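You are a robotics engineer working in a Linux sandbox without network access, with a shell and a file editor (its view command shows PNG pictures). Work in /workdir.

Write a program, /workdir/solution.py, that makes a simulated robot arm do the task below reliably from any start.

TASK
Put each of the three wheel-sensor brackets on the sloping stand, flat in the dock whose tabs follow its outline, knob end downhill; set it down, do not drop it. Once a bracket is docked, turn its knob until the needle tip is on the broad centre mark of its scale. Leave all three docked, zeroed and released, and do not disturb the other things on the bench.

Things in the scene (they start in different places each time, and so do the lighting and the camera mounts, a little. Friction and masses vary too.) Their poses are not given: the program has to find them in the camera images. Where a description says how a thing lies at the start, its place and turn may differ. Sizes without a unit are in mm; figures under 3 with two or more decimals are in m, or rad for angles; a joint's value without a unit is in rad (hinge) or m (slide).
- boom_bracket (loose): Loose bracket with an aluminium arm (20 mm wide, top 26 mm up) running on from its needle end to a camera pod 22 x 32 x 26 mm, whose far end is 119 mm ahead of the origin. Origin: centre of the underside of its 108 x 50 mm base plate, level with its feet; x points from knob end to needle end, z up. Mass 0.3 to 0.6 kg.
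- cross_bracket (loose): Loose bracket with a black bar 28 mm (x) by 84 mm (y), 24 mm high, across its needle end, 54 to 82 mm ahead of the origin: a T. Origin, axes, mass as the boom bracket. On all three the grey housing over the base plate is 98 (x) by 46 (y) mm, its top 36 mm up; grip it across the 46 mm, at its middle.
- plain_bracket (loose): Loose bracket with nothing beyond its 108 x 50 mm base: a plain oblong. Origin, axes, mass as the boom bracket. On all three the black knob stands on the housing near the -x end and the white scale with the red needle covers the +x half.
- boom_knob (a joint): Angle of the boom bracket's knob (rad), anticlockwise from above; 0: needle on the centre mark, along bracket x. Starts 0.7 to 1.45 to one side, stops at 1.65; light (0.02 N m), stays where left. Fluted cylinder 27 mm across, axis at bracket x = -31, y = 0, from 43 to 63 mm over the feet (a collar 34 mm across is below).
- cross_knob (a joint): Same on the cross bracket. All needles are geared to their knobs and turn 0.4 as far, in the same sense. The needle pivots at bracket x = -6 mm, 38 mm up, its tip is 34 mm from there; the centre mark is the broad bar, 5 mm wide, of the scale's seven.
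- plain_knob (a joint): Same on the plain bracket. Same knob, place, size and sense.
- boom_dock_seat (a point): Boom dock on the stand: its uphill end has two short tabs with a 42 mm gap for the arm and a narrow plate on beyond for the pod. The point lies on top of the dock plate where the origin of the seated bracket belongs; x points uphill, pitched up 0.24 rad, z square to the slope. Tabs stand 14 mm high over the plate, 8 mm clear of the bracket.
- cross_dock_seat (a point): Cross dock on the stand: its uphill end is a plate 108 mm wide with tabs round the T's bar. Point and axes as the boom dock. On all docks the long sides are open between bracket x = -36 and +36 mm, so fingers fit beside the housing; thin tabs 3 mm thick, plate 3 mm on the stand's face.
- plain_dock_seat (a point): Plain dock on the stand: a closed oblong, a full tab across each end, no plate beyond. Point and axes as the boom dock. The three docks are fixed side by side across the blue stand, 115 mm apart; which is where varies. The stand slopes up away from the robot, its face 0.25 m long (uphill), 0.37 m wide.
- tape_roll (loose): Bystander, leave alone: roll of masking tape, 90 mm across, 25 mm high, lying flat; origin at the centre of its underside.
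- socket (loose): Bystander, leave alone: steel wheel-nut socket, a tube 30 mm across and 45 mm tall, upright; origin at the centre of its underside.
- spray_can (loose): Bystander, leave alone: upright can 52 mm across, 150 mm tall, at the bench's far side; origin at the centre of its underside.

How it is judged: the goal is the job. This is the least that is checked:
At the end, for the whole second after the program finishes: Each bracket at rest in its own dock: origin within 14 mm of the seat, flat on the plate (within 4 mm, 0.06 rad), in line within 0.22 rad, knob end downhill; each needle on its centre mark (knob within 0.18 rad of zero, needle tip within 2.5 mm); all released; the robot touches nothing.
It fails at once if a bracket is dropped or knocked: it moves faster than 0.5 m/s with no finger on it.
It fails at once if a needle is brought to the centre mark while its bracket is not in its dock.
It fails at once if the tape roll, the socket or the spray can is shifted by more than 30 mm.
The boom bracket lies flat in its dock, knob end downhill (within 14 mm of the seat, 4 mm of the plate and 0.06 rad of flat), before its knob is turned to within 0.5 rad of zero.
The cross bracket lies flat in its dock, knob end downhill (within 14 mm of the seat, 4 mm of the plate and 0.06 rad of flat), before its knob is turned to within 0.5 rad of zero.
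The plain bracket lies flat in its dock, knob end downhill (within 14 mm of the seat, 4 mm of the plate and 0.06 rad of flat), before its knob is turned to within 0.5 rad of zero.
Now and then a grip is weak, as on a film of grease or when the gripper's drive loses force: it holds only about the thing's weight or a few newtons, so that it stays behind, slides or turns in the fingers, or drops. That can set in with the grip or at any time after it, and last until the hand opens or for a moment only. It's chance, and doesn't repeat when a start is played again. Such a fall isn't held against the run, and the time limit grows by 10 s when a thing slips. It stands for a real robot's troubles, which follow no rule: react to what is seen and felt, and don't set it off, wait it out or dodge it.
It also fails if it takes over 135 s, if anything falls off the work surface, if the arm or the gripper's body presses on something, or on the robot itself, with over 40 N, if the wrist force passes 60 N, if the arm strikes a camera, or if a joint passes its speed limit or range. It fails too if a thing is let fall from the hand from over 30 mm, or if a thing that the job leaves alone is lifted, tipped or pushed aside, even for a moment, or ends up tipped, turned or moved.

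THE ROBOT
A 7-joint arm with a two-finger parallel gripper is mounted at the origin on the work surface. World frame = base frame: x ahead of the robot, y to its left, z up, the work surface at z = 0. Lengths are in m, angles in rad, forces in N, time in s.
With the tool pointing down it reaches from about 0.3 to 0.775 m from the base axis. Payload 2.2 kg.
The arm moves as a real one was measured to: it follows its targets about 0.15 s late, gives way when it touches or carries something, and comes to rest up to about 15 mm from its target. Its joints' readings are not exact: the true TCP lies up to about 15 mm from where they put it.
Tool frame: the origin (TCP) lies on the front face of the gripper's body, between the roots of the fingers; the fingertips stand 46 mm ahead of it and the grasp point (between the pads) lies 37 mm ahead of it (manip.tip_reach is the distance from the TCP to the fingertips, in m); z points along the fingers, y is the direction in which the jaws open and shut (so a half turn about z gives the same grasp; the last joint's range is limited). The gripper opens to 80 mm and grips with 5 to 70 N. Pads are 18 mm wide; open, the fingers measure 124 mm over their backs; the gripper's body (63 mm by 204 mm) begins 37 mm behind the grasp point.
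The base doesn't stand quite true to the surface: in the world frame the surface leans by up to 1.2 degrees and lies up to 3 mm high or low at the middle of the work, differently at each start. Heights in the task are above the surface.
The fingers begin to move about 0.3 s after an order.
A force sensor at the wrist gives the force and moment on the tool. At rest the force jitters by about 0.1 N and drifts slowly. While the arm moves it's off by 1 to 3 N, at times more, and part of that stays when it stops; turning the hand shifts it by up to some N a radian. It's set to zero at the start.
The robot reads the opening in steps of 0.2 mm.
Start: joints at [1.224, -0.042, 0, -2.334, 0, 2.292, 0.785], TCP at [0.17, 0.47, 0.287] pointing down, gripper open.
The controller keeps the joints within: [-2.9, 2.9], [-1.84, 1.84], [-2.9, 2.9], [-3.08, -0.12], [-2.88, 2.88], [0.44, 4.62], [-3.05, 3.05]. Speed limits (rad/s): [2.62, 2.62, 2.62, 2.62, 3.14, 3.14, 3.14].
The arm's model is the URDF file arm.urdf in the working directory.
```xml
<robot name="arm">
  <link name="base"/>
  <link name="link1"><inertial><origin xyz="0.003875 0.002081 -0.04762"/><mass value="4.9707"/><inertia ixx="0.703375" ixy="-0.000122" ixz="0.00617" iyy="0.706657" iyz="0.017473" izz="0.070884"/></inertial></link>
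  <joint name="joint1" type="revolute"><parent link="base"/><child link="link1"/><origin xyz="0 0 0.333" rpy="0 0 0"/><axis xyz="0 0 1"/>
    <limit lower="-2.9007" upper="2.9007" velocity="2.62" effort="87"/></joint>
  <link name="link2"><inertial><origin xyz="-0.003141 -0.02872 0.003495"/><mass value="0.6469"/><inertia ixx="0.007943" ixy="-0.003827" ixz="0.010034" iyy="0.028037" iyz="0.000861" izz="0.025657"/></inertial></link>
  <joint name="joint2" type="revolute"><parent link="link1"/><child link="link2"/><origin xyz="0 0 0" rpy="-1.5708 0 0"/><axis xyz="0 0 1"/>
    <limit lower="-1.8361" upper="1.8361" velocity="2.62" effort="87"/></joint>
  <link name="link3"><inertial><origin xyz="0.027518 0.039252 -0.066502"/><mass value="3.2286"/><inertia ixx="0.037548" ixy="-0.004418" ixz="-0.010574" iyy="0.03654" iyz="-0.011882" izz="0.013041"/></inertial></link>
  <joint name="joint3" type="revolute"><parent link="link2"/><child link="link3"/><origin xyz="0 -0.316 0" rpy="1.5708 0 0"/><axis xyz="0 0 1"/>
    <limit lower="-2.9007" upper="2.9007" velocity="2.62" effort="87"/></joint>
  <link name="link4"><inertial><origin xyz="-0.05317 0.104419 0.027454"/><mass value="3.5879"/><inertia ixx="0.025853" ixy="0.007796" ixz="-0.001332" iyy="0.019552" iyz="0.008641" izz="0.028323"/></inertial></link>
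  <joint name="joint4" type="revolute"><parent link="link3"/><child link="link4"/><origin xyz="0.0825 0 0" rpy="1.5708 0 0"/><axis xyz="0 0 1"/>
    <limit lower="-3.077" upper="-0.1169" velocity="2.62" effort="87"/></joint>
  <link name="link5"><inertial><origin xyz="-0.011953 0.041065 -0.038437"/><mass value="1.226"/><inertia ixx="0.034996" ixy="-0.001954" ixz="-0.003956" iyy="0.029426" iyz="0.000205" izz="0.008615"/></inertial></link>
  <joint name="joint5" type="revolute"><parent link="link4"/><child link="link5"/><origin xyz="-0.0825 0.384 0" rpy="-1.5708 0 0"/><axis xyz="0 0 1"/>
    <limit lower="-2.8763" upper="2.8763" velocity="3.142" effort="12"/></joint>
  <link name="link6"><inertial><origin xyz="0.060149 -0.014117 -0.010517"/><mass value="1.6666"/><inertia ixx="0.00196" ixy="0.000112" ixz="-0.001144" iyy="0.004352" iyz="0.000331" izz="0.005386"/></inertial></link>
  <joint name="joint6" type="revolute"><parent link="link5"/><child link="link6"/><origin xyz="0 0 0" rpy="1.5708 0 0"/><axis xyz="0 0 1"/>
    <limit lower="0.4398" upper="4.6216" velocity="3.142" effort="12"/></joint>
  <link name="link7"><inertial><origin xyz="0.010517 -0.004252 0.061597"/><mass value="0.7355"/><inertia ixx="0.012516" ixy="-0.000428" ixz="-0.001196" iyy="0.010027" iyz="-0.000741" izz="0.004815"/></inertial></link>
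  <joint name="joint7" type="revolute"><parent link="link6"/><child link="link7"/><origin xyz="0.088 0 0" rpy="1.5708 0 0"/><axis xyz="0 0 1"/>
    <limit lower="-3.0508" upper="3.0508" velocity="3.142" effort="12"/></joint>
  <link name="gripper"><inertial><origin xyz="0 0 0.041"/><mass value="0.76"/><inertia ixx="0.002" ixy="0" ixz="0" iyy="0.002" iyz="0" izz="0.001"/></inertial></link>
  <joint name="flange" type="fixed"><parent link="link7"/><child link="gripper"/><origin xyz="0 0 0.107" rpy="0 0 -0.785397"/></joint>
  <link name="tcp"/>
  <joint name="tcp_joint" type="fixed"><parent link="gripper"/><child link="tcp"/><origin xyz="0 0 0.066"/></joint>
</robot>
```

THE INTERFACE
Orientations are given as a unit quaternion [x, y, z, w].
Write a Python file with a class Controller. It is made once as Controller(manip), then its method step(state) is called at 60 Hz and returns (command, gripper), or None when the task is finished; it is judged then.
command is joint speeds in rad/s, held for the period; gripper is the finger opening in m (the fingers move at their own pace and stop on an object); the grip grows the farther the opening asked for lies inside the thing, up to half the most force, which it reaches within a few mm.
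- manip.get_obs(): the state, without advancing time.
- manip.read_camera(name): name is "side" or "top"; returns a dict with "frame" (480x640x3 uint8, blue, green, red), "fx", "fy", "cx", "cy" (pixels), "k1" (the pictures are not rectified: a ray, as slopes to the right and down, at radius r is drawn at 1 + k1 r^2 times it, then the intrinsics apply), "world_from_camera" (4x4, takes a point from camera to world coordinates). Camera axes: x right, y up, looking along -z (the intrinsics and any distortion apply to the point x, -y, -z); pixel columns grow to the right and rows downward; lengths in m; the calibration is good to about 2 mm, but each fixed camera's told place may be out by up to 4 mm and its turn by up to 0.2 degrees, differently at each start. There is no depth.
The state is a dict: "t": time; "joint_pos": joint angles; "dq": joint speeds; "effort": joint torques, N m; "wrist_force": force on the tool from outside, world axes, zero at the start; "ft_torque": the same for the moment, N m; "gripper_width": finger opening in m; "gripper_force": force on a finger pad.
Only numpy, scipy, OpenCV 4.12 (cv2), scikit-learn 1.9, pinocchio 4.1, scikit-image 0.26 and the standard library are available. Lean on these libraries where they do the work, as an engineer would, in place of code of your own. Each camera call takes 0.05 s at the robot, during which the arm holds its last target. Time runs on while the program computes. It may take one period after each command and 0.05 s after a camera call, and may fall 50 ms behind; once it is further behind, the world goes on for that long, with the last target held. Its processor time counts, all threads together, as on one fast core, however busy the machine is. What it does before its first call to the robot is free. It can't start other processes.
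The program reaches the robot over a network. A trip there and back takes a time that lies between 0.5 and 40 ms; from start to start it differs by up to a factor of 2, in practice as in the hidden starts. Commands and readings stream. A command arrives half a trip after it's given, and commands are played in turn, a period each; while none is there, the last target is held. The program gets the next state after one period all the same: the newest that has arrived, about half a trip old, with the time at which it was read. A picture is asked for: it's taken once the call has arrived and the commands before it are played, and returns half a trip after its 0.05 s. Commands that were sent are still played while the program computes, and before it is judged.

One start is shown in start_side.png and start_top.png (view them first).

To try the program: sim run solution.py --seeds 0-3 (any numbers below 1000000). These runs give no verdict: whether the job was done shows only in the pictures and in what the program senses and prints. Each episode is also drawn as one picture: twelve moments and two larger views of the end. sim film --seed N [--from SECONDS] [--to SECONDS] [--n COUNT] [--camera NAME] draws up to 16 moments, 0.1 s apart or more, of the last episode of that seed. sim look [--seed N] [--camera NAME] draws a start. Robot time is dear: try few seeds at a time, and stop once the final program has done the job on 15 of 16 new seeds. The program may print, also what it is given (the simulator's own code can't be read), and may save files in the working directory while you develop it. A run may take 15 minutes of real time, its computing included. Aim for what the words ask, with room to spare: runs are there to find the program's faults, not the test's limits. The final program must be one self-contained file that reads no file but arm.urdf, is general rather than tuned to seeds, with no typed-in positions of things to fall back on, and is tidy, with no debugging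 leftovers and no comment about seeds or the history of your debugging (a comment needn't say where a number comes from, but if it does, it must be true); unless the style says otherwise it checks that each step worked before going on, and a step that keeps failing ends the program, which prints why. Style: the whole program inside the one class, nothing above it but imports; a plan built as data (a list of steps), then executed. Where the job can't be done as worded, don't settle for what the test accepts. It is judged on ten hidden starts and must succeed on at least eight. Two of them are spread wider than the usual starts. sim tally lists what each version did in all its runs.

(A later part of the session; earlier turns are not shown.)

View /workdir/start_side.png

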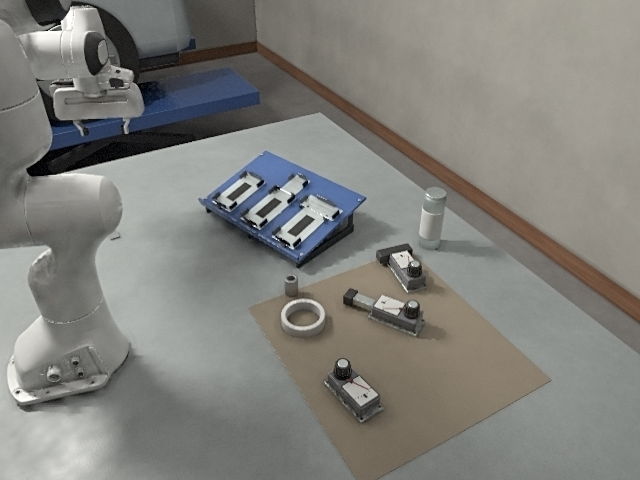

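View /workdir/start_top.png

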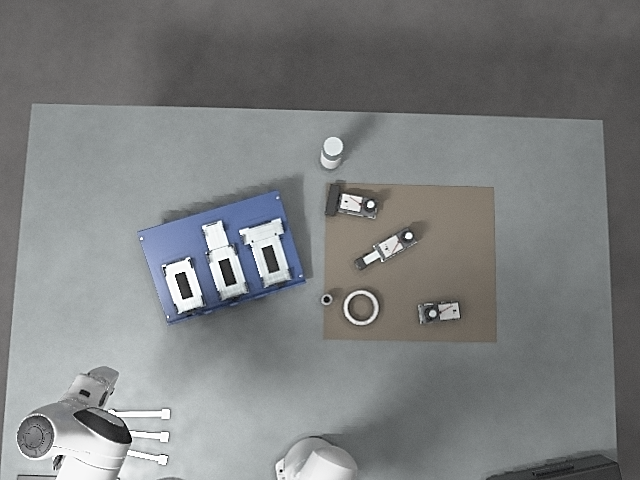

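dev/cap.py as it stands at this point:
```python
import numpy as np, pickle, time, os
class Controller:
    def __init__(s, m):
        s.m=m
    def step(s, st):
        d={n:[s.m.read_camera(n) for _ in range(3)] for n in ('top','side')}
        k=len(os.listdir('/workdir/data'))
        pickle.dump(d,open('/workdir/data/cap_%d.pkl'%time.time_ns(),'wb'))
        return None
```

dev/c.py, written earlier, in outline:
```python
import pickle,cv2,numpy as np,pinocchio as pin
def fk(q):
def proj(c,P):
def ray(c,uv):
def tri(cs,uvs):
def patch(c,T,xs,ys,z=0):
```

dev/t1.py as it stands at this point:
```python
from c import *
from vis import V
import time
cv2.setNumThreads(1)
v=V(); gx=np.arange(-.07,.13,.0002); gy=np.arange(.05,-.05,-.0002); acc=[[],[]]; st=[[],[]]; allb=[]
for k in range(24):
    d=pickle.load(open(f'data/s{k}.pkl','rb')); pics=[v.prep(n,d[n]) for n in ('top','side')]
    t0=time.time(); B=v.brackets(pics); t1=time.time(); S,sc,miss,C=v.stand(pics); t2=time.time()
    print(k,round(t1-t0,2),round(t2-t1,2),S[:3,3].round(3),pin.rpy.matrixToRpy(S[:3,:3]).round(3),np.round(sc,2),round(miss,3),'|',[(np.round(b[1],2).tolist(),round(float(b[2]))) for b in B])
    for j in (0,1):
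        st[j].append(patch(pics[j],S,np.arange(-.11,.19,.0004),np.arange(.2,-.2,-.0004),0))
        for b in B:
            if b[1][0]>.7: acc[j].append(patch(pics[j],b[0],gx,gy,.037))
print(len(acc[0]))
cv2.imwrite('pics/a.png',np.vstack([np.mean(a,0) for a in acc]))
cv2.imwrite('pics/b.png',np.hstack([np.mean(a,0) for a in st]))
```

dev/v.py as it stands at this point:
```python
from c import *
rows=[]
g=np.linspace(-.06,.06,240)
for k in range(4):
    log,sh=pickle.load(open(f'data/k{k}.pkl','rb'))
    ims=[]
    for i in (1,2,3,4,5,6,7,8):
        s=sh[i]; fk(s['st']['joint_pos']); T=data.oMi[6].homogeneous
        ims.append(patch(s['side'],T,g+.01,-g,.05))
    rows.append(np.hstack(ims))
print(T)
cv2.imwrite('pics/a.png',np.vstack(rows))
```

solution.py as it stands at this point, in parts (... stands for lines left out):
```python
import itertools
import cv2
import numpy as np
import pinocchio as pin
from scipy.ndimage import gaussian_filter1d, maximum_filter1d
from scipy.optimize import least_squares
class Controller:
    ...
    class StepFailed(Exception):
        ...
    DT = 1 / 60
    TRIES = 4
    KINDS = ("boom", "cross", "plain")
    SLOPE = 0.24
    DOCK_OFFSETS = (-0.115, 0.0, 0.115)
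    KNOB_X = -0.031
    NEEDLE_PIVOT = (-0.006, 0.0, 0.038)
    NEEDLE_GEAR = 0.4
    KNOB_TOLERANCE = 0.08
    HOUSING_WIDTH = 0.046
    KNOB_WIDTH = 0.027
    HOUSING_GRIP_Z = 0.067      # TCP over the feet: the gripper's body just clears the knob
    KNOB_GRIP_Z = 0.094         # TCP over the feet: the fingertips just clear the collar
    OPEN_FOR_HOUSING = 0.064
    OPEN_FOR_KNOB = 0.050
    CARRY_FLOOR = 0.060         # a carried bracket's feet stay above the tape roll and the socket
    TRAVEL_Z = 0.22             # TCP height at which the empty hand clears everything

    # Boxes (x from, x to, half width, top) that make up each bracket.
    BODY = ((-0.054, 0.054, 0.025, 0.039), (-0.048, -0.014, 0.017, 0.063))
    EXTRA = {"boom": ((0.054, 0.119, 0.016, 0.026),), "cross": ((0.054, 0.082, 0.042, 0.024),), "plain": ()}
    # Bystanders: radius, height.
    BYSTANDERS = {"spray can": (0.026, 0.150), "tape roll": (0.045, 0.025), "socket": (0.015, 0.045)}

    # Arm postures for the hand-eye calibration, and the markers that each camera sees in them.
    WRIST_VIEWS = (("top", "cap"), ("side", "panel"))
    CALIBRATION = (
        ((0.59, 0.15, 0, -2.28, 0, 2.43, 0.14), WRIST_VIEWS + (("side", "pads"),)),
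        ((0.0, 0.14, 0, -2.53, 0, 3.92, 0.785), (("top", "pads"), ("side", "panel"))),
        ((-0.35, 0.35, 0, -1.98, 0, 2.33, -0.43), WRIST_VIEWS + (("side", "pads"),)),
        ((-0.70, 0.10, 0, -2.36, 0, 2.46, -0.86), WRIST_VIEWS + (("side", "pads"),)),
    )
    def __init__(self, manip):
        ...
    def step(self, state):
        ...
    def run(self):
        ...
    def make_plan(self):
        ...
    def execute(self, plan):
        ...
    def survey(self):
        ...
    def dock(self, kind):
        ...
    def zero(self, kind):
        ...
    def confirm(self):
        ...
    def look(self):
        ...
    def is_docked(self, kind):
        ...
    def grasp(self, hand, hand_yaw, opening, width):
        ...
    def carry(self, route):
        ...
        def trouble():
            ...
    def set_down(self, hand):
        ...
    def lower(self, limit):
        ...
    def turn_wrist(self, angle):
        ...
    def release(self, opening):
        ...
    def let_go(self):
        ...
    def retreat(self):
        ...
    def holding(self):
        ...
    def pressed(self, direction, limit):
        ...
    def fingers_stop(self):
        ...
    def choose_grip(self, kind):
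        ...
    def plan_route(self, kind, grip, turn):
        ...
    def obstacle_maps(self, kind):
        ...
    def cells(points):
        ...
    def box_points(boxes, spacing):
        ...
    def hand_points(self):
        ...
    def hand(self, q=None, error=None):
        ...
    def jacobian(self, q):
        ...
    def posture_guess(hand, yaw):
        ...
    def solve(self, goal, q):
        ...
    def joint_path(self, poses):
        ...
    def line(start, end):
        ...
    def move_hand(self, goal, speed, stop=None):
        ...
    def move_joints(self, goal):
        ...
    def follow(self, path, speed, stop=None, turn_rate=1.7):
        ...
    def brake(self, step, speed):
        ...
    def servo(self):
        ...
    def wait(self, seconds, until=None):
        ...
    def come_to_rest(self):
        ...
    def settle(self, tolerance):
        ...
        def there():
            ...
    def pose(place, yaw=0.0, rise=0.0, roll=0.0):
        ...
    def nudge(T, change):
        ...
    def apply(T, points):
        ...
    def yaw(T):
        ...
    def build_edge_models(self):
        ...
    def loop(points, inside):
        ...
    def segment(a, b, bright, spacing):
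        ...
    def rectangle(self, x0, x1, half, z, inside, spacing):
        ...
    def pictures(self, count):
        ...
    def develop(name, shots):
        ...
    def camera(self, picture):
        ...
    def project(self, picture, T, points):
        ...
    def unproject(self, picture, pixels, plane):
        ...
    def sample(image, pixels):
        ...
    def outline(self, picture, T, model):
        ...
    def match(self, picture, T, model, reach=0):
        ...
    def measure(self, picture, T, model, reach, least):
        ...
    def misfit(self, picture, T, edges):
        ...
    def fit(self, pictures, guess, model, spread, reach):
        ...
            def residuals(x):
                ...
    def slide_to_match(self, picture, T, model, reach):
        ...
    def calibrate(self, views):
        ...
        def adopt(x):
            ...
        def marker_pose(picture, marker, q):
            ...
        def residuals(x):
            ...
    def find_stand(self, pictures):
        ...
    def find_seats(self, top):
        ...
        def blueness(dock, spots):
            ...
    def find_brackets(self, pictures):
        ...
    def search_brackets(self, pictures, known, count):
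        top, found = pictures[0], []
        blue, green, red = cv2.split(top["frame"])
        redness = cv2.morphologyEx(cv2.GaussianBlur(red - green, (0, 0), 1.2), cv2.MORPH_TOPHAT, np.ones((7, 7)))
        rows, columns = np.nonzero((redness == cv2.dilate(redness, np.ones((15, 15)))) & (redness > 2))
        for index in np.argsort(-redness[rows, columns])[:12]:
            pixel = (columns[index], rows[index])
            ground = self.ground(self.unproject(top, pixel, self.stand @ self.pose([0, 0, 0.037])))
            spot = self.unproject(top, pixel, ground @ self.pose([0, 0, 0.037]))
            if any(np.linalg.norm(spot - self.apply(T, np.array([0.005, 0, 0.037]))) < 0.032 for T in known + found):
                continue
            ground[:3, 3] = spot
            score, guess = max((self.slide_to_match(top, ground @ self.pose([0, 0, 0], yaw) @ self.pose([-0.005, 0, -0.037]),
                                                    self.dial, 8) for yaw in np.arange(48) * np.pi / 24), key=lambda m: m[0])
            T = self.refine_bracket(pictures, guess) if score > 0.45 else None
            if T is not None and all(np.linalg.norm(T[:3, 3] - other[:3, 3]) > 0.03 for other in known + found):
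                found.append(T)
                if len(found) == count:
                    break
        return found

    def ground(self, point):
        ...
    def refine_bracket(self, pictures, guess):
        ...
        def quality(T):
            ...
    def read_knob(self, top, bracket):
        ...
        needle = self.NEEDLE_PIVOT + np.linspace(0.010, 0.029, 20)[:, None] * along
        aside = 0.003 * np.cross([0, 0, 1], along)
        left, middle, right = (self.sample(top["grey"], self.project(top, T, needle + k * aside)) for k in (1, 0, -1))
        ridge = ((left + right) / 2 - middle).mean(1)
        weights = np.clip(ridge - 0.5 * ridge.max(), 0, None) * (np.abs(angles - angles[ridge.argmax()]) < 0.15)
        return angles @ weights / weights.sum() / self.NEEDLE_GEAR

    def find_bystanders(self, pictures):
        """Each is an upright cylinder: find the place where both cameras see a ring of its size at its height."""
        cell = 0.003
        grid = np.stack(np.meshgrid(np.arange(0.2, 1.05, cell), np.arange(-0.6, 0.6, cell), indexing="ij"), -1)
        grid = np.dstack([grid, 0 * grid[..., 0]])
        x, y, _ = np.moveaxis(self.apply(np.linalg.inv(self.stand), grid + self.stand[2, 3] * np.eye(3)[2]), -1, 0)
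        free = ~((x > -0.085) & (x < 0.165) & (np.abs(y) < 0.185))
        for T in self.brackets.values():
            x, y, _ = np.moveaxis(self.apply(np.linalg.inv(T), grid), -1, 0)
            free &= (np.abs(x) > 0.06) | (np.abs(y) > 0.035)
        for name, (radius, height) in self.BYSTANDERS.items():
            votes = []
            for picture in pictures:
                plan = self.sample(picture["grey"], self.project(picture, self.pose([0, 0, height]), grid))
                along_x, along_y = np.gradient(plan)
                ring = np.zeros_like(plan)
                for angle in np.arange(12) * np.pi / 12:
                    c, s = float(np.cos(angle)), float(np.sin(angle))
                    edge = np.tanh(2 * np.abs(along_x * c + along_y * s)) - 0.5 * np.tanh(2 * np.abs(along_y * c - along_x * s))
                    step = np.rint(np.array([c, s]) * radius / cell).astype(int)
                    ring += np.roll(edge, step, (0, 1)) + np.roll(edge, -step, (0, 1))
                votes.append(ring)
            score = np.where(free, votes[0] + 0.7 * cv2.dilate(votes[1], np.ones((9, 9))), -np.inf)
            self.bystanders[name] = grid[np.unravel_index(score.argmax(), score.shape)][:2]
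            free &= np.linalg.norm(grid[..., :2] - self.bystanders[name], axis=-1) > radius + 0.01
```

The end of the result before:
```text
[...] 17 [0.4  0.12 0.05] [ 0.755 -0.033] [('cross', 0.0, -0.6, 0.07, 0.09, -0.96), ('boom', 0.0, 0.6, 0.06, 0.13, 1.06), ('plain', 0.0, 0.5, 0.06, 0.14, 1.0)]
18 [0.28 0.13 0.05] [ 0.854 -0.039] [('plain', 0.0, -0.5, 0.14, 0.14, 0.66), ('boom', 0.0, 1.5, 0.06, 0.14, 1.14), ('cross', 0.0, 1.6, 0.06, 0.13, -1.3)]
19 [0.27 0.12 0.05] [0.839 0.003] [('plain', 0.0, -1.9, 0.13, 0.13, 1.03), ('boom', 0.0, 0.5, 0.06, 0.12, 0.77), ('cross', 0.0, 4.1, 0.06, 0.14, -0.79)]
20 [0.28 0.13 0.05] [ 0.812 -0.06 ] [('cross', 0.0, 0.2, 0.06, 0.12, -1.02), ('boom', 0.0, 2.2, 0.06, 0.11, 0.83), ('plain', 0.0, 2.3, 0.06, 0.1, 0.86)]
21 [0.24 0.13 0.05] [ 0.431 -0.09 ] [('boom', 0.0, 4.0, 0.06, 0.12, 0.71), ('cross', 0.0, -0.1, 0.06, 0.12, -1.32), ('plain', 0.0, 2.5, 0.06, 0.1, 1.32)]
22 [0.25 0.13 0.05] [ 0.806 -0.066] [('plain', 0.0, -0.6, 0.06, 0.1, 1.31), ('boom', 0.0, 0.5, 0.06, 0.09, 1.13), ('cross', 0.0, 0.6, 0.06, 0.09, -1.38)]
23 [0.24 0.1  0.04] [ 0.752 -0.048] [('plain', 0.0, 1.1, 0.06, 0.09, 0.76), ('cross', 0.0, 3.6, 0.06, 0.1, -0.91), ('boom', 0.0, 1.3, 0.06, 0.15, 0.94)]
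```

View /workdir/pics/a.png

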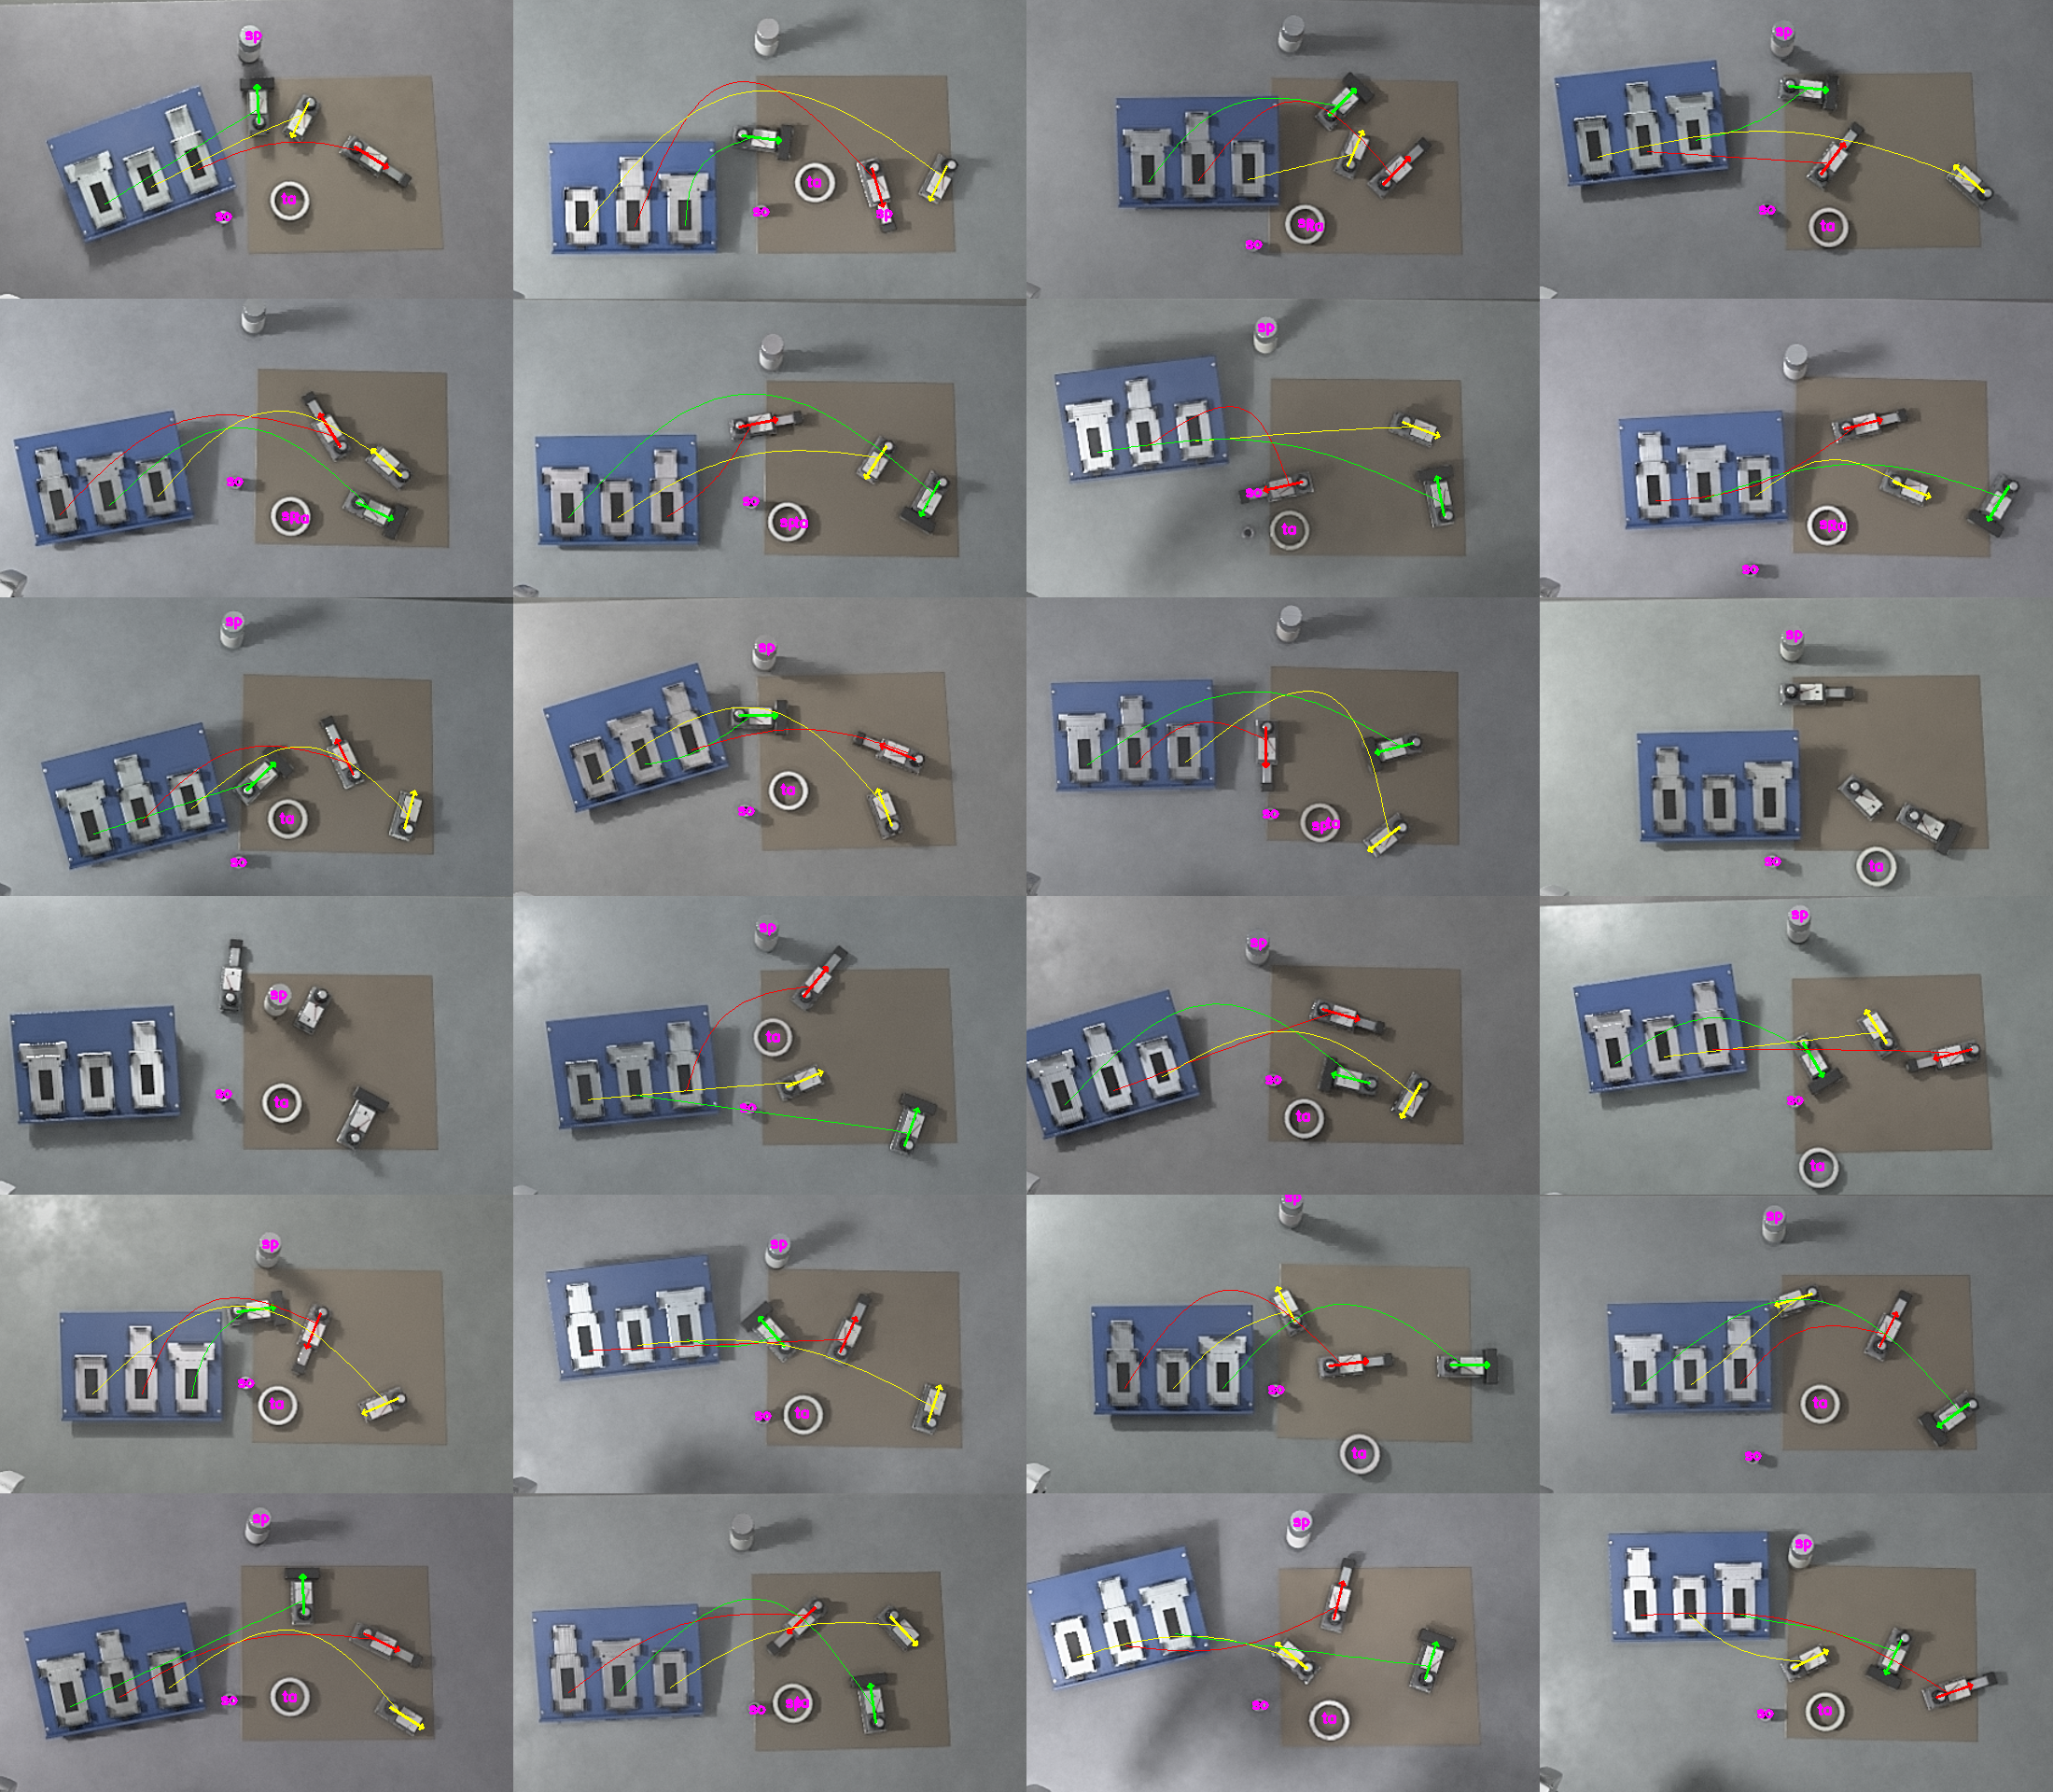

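```bash
cd /workdir; sed -i 's/range(3)/range(2)/' dev/cap.py; sim run dev/cap.py --seeds 24-63 >/dev/null; i=24; for f in $(ls data/cap_* | sort); do mv $f data/s$i.pkl; i=$((i+1)); done
cat > dev/v.py <<'E'
import sys; sys.path.insert(0,'/workdir')
from c import *
from solution import Controller
C=Controller(None); rows=[]
for k in (11,12,6):
    d=pickle.load(open(f'data/s{k}.pkl','rb')); top=C.develop('top',d['top'][:2]); b,g,r=cv2.split(top['frame'])
    a=cv2.morphologyEx(cv2.GaussianBlur(r-g,(0,0),1.2),cv2.MORPH_TOPHAT,np.ones((7,7)))
    a2=cv2.GaussianBlur(r-g-np.abs(g-b),(0,0),1.2)
    f=lambda x:cv2.resize(x[130:350,260:520],None,fx=2.4,fy=2.4)
    rows.append(np.hstack([f(top['frame']),f(np.dstack([a*25]*3)),f(np.dstack([a2*15+60]*3))]))
cv2.imwrite('pics/a.png',np.clip(np.vstack(rows),0,255).astype(np.uint8))
E
python dev/v.py
```

View /workdir/pics/a.png

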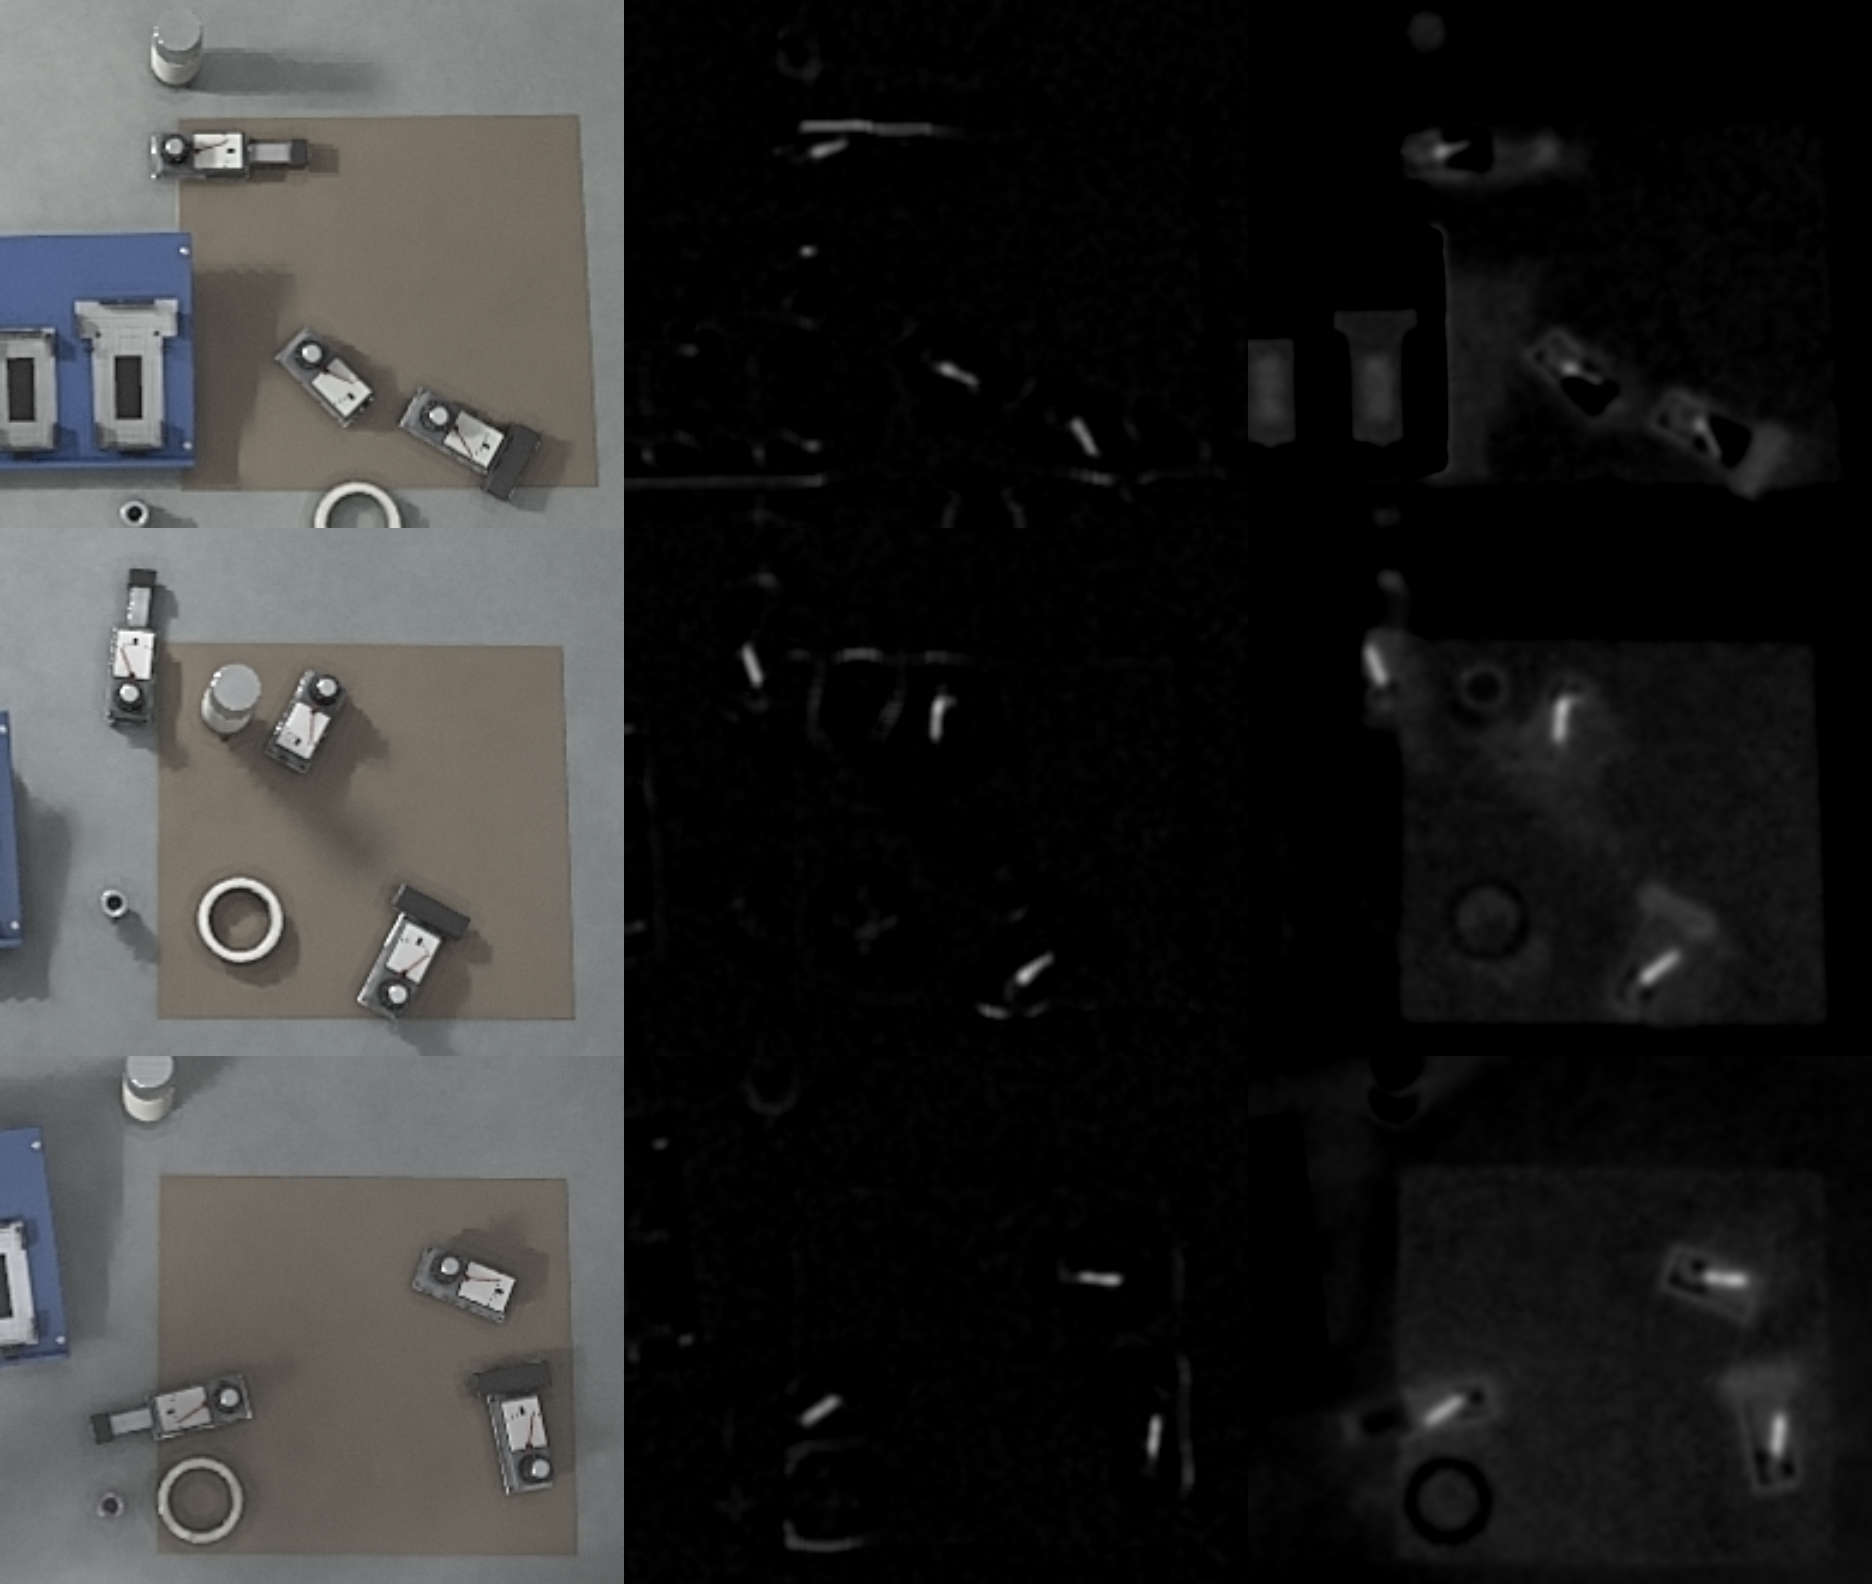

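```bash
cd /workdir; python - <<'E'
s=open('solution.py').read()
s=s.replace('''        blue, green, red = cv2.split(top["frame"])
        redness = cv2.morphologyEx(cv2.GaussianBlur(red - green, (0, 0), 1.2), cv2.MORPH_TOPHAT, np.ones((7, 7)))
''','''        _, green, red = cv2.split(top["frame"])
        redness = cv2.morphologyEx(cv2.GaussianBlur(red - green, (0, 0), 1.2), cv2.MORPH_TOPHAT, np.ones((7, 7)))
        thin_line = cv2.GaussianBlur(cv2.morphologyEx(top["grey"], cv2.MORPH_BLACKHAT, np.ones((4, 4))), (0, 0), 1.2)
        redness *= np.tanh(2 * thin_line)
''').replace("(redness > 2))","(redness > 1))")
s=s.replace('''{"spray can": (0.026, 0.150), "tape roll": (0.045, 0.025), "socket": (0.015, 0.045)}''','''{"tape roll": (0.045, 0.025), "spray can": (0.026, 0.150), "socket": (0.015, 0.045)}''')
a=s.index("    def find_bystanders")
s=s[:a]+'''    def find_bystanders(self, pictures):
        """Each is an upright cylinder: find the free place where the cameras see its rim and its flanks."""
        cell = 0.003
        grid = np.stack(np.meshgrid(np.arange(0.2, 1.05, cell), np.arange(-0.6, 0.6, cell), [0.0], indexing="ij"), -1)[:, :, 0]
        grid[..., 2] = np.mean([T[2, 3] for T in self.brackets.values()])
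        taken = [(self.stand, (-0.085, 0.165, 0.185, 0))]
        taken += [(T, box) for kind, T in self.brackets.items() for box in self.BODY + self.EXTRA[kind]]
        free = np.ones(grid.shape[:2], np.uint8)
        for T, (x0, x1, half, _) in taken:
            x, y, _ = np.moveaxis(self.apply(np.linalg.inv(self.pose(T[:3, 3], self.yaw(T))), grid), -1, 0)
            free[(x > x0) & (x < x1) & (np.abs(y) < half)] = 0
        room = cv2.distanceTransform(free, cv2.DIST_L2, 5) * cell
        for name, (radius, height) in self.BYSTANDERS.items():
            votes = []
            for picture in pictures:
                plan = self.sample(picture["grey"], self.project(picture, self.pose([0, 0, height]), grid))
                along_x, along_y = np.gradient(plan)
                ring = np.zeros_like(plan)
                for angle in np.arange(12) * np.pi / 12:
                    c, s = float(np.cos(angle)), float(np.sin(angle))
                    edge = np.tanh(3 * np.abs(along_x * c + along_y * s)) - np.tanh(3 * np.abs(along_y * c - along_x * s))
                    step = np.rint(np.array([c, s]) * radius / cell).astype(int)
                    ring += np.roll(edge, step, (0, 1)) + np.roll(edge, -step, (0, 1))
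                votes.append(ring)
            score = np.where(room > radius - 0.005, votes[0] + cv2.dilate(votes[1], np.ones((7, 7))), -np.inf)
            self.dbg=np.sort(score[score==cv2.dilate(score,np.ones((15,15)))])[-2:]; self.D[name]=self.dbg.round(0).tolist()
            self.bystanders[name] = grid[np.unravel_index(score.argmax(), score.shape)][:2]
            room = np.minimum(room, np.linalg.norm(grid[..., :2] - self.bystanders[name], axis=-1) - radius)
'''
s=s.replace("rim and its flanks","rim")
open('solution.py','w').write(s)
E
cat > dev/t4.py <<'E'
import sys; sys.path.insert(0,'/workdir')
from c import *
from solution import Controller
out={}
for k in range(64):
    C=Controller(None); C.D={}; d=pickle.load(open(f'data/s{k}.pkl','rb')); pics=[C.develop(n,d[n][:2]) for n in ('top','side')]
    C.find_stand(pics); C.find_brackets(pics); C.find_bystanders(pics); C.find_seats(pics[0])
    body=C.box_points([(-0.0315, 0.0315, 0.102, 0.0)], 0.004); info=[]
    for n,T in C.brackets.items():
        p=C.apply(T@C.pose([0,0,.067]),body); can=np.linalg.norm(p[:,:2]-C.bystanders['spray can'],axis=1).min()-.026
        s=C.apply(np.linalg.inv(C.stand),p); m=(s[:,0]>-.09)&(s[:,0]<.17)&(abs(s[:,1])<.19); st=s[m,2].min(initial=1)+.003
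        if can<.012: info.append((n,'can',round(can*1000)))
        if st<.015: info.append((n,'stand',round(st*1000)))
        if T[2,2]<.998: info.append((n,'tilt',T[2,2].round(3)))
    print(k,len(C.brackets),C.bystanders['spray can'],C.D,info,'r',[round(float(np.hypot(*T[:2,3])),2) for T in C.brackets.values()])
E
python dev/t4.py
```

```text
0 3 [ 0.806 -0.021] {'tape roll': [11.0, 31.0], 'spray can': [11.0, 22.0], 'socket': [14.0, 23.0]} [('plain', 'tilt', np.float64(0.998))] r [0.66, 0.65, 0.62]
1 3 [ 0.812 -0.045] {'tape roll': [18.0, 28.0], 'spray can': [13.0, 22.0], 'socket': [13.0, 22.0]} [] r [0.57, 0.59, 0.66]
2 3 [ 0.785 -0.105] {'tape roll': [10.0, 31.0], 'spray can': [14.0, 15.0], 'socket': [19.0, 22.0]} [('cross', 'can', 7)] r [0.69, 0.59, 0.59]
3 3 [ 0.8   -0.018] {'tape roll': [9.0, 31.0], 'spray can': [12.0, 21.0], 'socket': [13.0, 23.0]} [('cross', 'can', 1)] r [0.65, 0.53, 0.7]
4 3 [ 0.851 -0.009] {'tape roll': [9.0, 32.0], 'spray can': [13.0, 18.0], 'socket': [13.0, 22.0]} [] r [0.61, 0.61, 0.5]
5 3 [ 0.782 -0.033] {'tape roll': [10.0, 30.0], 'spray can': [13.0, 14.0], 'socket': [14.0, 23.0]} [] r [0.62, 0.62, 0.62]
6 3 [ 0.818 -0.009] {'tape roll': [10.0, 29.0], 'spray can': [11.0, 22.0], 'socket': [12.0, 16.0]} [] r [0.61, 0.72, 0.48]
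7 3 [ 0.749 -0.021] {'tape roll': [9.0, 29.0], 'spray can': [13.0, 20.0], 'socket': [16.0, 25.0]} [] r [0.68, 0.64, 0.55]
8 3 [0.824 0.009] {'tape roll': [9.0, 32.0], 'spray can': [13.0, 24.0], 'socket': [13.0, 23.0]} [] r [0.58, 0.59, 0.48]
9 3 [ 0.8   -0.021] {'tape roll': [11.0, 26.0], 'spray can': [13.0, 16.0], 'socket': [15.0, 15.0]} [] r [0.51, 0.64, 0.66]
10 3 [ 0.821 -0.06 ] {'tape roll': [8.0, 34.0], 'spray can': [11.0, 17.0], 'socket': [13.0, 22.0]} [] r [0.46, 0.64, 0.55]
11 1 [ 0.794 -0.015] {'tape roll': [15.0, 31.0], 'spray can': [13.0, 18.0], 'socket': [19.0, 24.0]} [('boom', 'can', -21), ('boom', 'stand', -24)] r [0.69]
12 2 [ 0.659 -0.09 ] {'tape roll': [12.0, 33.0], 'spray can': [13.0, 21.0], 'socket': [17.0, 24.0]} [('boom', 'can', -21)] r [0.47, 0.7]
13 3 [ 0.812 -0.033] {'tape roll': [9.0, 31.0], 'spray can': [11.0, 21.0], 'socket': [15.0, 23.0]} [] r [0.5, 0.48, 0.71]
14 3 [0.761 0.024] {'tape roll': [10.0, 30.0], 'spray can': [12.0, 17.0], 'socket': [15.0, 24.0]} [] r [0.51, 0.56, 0.64]
15 3 [ 0.845 -0.042] {'tape roll': [10.0, 32.0], 'spray can': [12.0, 22.0], 'socket': [12.0, 19.0]} [] r [0.68, 0.64, 0.55]
16 3 [ 0.761 -0.048] {'tape roll': [11.0, 30.0], 'spray can': [13.0, 26.0], 'socket': [12.0, 25.0]} [('cross', 'can', 10)] r [0.63, 0.53, 0.62]
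17 3 [ 0.761 -0.036] {'tape roll': [9.0, 31.0], 'spray can': [14.0, 14.0], 'socket': [13.0, 14.0]} [] r [0.57, 0.57, 0.59]
18 3 [ 0.854 -0.036] {'tape roll': [10.0, 32.0], 'spray can': [12.0, 20.0], 'socket': [16.0, 19.0]} [('plain', 'stand', -24)] r [0.62, 0.52, 0.67]
19 3 [0.842 0.003] {'tape roll': [11.0, 32.0], 'spray can': [14.0, 27.0], 'socket': [18.0, 25.0]} [] r [0.68, 0.59, 0.64]
20 3 [ 0.809 -0.057] {'tape roll': [10.0, 32.0], 'spray can': [15.0, 23.0], 'socket': [14.0, 21.0]} [] r [0.67, 0.55, 0.65]
21 3 [0.824 0.006] {'tape roll': [9.0, 30.0], 'spray can': [13.0, 16.0], 'socket': [12.0, 19.0]} [] r [0.51, 0.65, 0.71]
22 3 [ 0.809 -0.063] {'tape roll': [9.0, 29.0], 'spray can': [12.0, 20.0], 'socket': [13.0, 22.0]} [] r [0.52, 0.61, 0.66]
23 3 [ 0.752 -0.048] {'tape roll': [11.0, 32.0], 'spray can': [12.0, 17.0], 'socket': [13.0, 21.0]} [] r [0.6, 0.59, 0.5]
24 3 [ 0.8   -0.018] {'tape roll': [12.0, 24.0], 'spray can': [13.0, 14.0], 'socket': [15.0, 16.0]} [] r [0.58, 0.56, 0.71]
25 3 [ 0.797 -0.018] {'tape roll': [12.0, 34.0], 'spray can': [13.0, 17.0], 'socket': [15.0, 21.0]} [('cross', 'tilt', np.float64(0.997))] r [0.67, 0.61, 0.7]
26 2 [ 0.773 -0.033] {'tape roll': [11.0, 32.0], 'spray can': [12.0, 20.0], 'socket': [18.0, 22.0]} [('plain', 'stand', 6)] r [0.54, 0.66]
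27 0 [ 0.2   -0.534] {'tape roll': [0.0, 0.0], 'spray can': [0.0, 0.0], 'socket': [0.0, 0.0]} [] r []
28 3 [ 0.806 -0.009] {'tape roll': [12.0, 31.0], 'spray can': [15.0, 21.0], 'socket': [13.0, 21.0]} [] r [0.59, 0.5, 0.67]
29 3 [ 0.794 -0.027] {'tape roll': [10.0, 30.0], 'spray can': [14.0, 19.0], 'socket': [13.0, 21.0]} [] r [0.66, 0.61, 0.6]
30 3 [ 0.788 -0.033] {'tape roll': [12.0, 32.0], 'spray can': [14.0, 14.0], 'socket': [11.0, 17.0]} [] r [0.54, 0.58, 0.61]
31 3 [ 0.785 -0.057] {'tape roll': [9.0, 29.0], 'spray can': [12.0, 24.0], 'socket': [15.0, 23.0]} [] r [0.68, 0.64, 0.48]
32 1 [ 0.797 -0.042] {'tape roll': [12.0, 33.0], 'spray can': [13.0, 29.0], 'socket': [18.0, 21.0]} [('plain', 'tilt', np.float64(0.988))] r [0.55]
33 3 [ 0.809 -0.051] {'tape roll': [10.0, 32.0], 'spray can': [11.0, 21.0], 'socket': [15.0, 22.0]} [] r [0.59, 0.69, 0.64]
34 3 [ 0.836 -0.051] {'tape roll': [10.0, 29.0], 'spray can': [13.0, 21.0], 'socket': [13.0, 21.0]} [] r [0.61, 0.69, 0.57]
35 3 [ 0.818 -0.06 ] {'tape roll': [11.0, 29.0], 'spray can': [15.0, 28.0], 'socket': [15.0, 23.0]} [] r [0.47, 0.67, 0.57]
36 3 [0.818 0.021] {'tape roll': [9.0, 31.0], 'spray can': [13.0, 26.0], 'socket': [17.0, 22.0]} [] r [0.64, 0.66, 0.67]
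37 3 [ 0.8  -0.03] {'tape roll': [11.0, 33.0], 'spray can': [11.0, 21.0], 'socket': [13.0, 23.0]} [] r [0.64, 0.57, 0.62]
38 3 [ 0.806 -0.042] {'tape roll': [9.0, 30.0], 'spray can': [13.0, 24.0], 'socket': [13.0, 16.0]} [] r [0.61, 0.56, 0.7]
39 3 [ 0.8   -0.021] {'tape roll': [9.0, 31.0], 'spray can': [12.0, 24.0], 'socket': [17.0, 24.0]} [('cross', 'can', 0)] r [0.71, 0.52, 0.69]
40 3 [ 0.758 -0.042] {'tape roll': [11.0, 21.0], 'spray can': [13.0, 17.0], 'socket': [17.0, 18.0]} [] r [0.52, 0.67, 0.53]
41 3 [0.845 0.006] {'tape roll': [10.0, 35.0], 'spray can': [12.0, 18.0], 'socket': [19.0, 20.0]} [('boom', 'tilt', np.float64(0.997))] r [0.69, 0.58, 0.7]
42 3 [ 0.809 -0.045] {'tape roll': [10.0, 31.0], 'spray can': [15.0, 20.0], 'socket': [12.0, 19.0]} [] r [0.56, 0.49, 0.64]
43 3 [ 0.815 -0.048] {'tape roll': [11.0, 33.0], 'spray can': [14.0, 18.0], 'socket': [16.0, 17.0]} [('cross', 'tilt', np.float64(0.997))] r [0.63, 0.55, 0.65]
44 3 [ 0.806 -0.009] {'tape roll': [9.0, 31.0], 'spray can': [15.0, 22.0], 'socket': [14.0, 25.0]} [] r [0.65, 0.51, 0.64]
45 3 [ 0.752 -0.021] {'tape roll': [10.0, 31.0], 'spray can': [12.0, 13.0], 'socket': [13.0, 23.0]} [] r [0.68, 0.68, 0.61]
46 3 [ 0.8  -0.06] {'tape roll': [12.0, 23.0], 'spray can': [14.0, 16.0], 'socket': [12.0, 18.0]} [('cross', 'can', -8)] r [0.58, 0.71, 0.48]
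47 3 [ 0.818 -0.012] {'tape roll': [9.0, 30.0], 'spray can': [11.0, 24.0], 'socket': [15.0, 22.0]} [] r [0.61, 0.69, 0.56]
48 3 [ 0.788 -0.024] {'tape roll': [13.0, 24.0], 'spray can': [16.0, 17.0], 'socket': [16.0, 16.0]} [] r [0.55, 0.72, 0.69]
49 3 [ 0.809 -0.03 ] {'tape roll': [9.0, 32.0], 'spray can': [12.0, 26.0], 'socket': [16.0, 23.0]} [('plain', 'stand', 4)] r [0.57, 0.5, 0.64]
50 3 [ 0.764 -0.072] {'tape roll': [10.0, 32.0], 'spray can': [13.0, 17.0], 'socket': [16.0, 22.0]} [] r [0.59, 0.66, 0.49]
51 3 [ 0.842 -0.003] {'tape roll': [11.0, 30.0], 'spray can': [14.0, 24.0], 'socket': [11.0, 20.0]} [] r [0.63, 0.58, 0.59]
52 3 [ 0.83  -0.033] {'tape roll': [9.0, 30.0], 'spray can': [13.0, 14.0], 'socket': [16.0, 23.0]} [] r [0.49, 0.5, 0.65]
53 3 [ 0.836 -0.006] {'tape roll': [10.0, 30.0], 'spray can': [14.0, 24.0], 'socket': [12.0, 19.0]} [] r [0.53, 0.61, 0.64]
54 3 [ 0.791 -0.06 ] {'tape roll': [10.0, 29.0], 'spray can': [13.0, 22.0], 'socket': [14.0, 22.0]} [('cross', 'stand', 6)] r [0.59, 0.65, 0.62]
55 2 [0.833 0.024] {'tape roll': [11.0, 25.0], 'spray can': [14.0, 17.0], 'socket': [15.0, 19.0]} [('boom', 'tilt', np.float64(0.98))] r [0.66, 0.59]
56 3 [ 0.809 -0.015] {'tape roll': [10.0, 32.0], 'spray can': [14.0, 20.0], 'socket': [17.0, 27.0]} [] r [0.63, 0.66, 0.51]
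57 3 [ 0.779 -0.048] {'tape roll': [10.0, 29.0], 'spray can': [11.0, 25.0], 'socket': [12.0, 20.0]} [] r [0.67, 0.63, 0.56]
58 3 [ 0.797 -0.069] {'tape roll': [8.0, 34.0], 'spray can': [14.0, 23.0], 'socket': [14.0, 26.0]} [] r [0.7, 0.66, 0.59]
59 3 [ 0.776 -0.021] {'tape roll': [10.0, 30.0], 'spray can': [13.0, 19.0], 'socket': [15.0, 21.0]} [] r [0.55, 0.52, 0.69]
60 3 [ 0.836 -0.075] {'tape roll': [11.0, 31.0], 'spray can': [11.0, 17.0], 'socket': [17.0, 18.0]} [] r [0.64, 0.65, 0.51]
61 3 [0.761 0.024] {'tape roll': [11.0, 32.0], 'spray can': [12.0, 20.0], 'socket': [14.0, 25.0]} [] r [0.64, 0.56, 0.57]
62 3 [ 0.824 -0.015] {'tape roll': [10.0, 31.0], 'spray can': [12.0, 16.0], 'socket': [12.0, 24.0]} [] r [0.71, 0.66, 0.51]
63 3 [ 0.773 -0.006] {'tape roll': [8.0, 29.0], 'spray can': [13.0, 18.0], 'socket': [11.0, 18.0]} [] r [0.56, 0.61, 0.69]
numpy/_core/fromnumeric.py:3860: RuntimeWarning: Mean of empty slice.
  return _methods._mean(a, axis=axis, dtype=dtype,
numpy/_core/_methods.py:144: RuntimeWarning: invalid value encountered in scalar divide
  ret = ret.dtype.type(ret / rcount)
```

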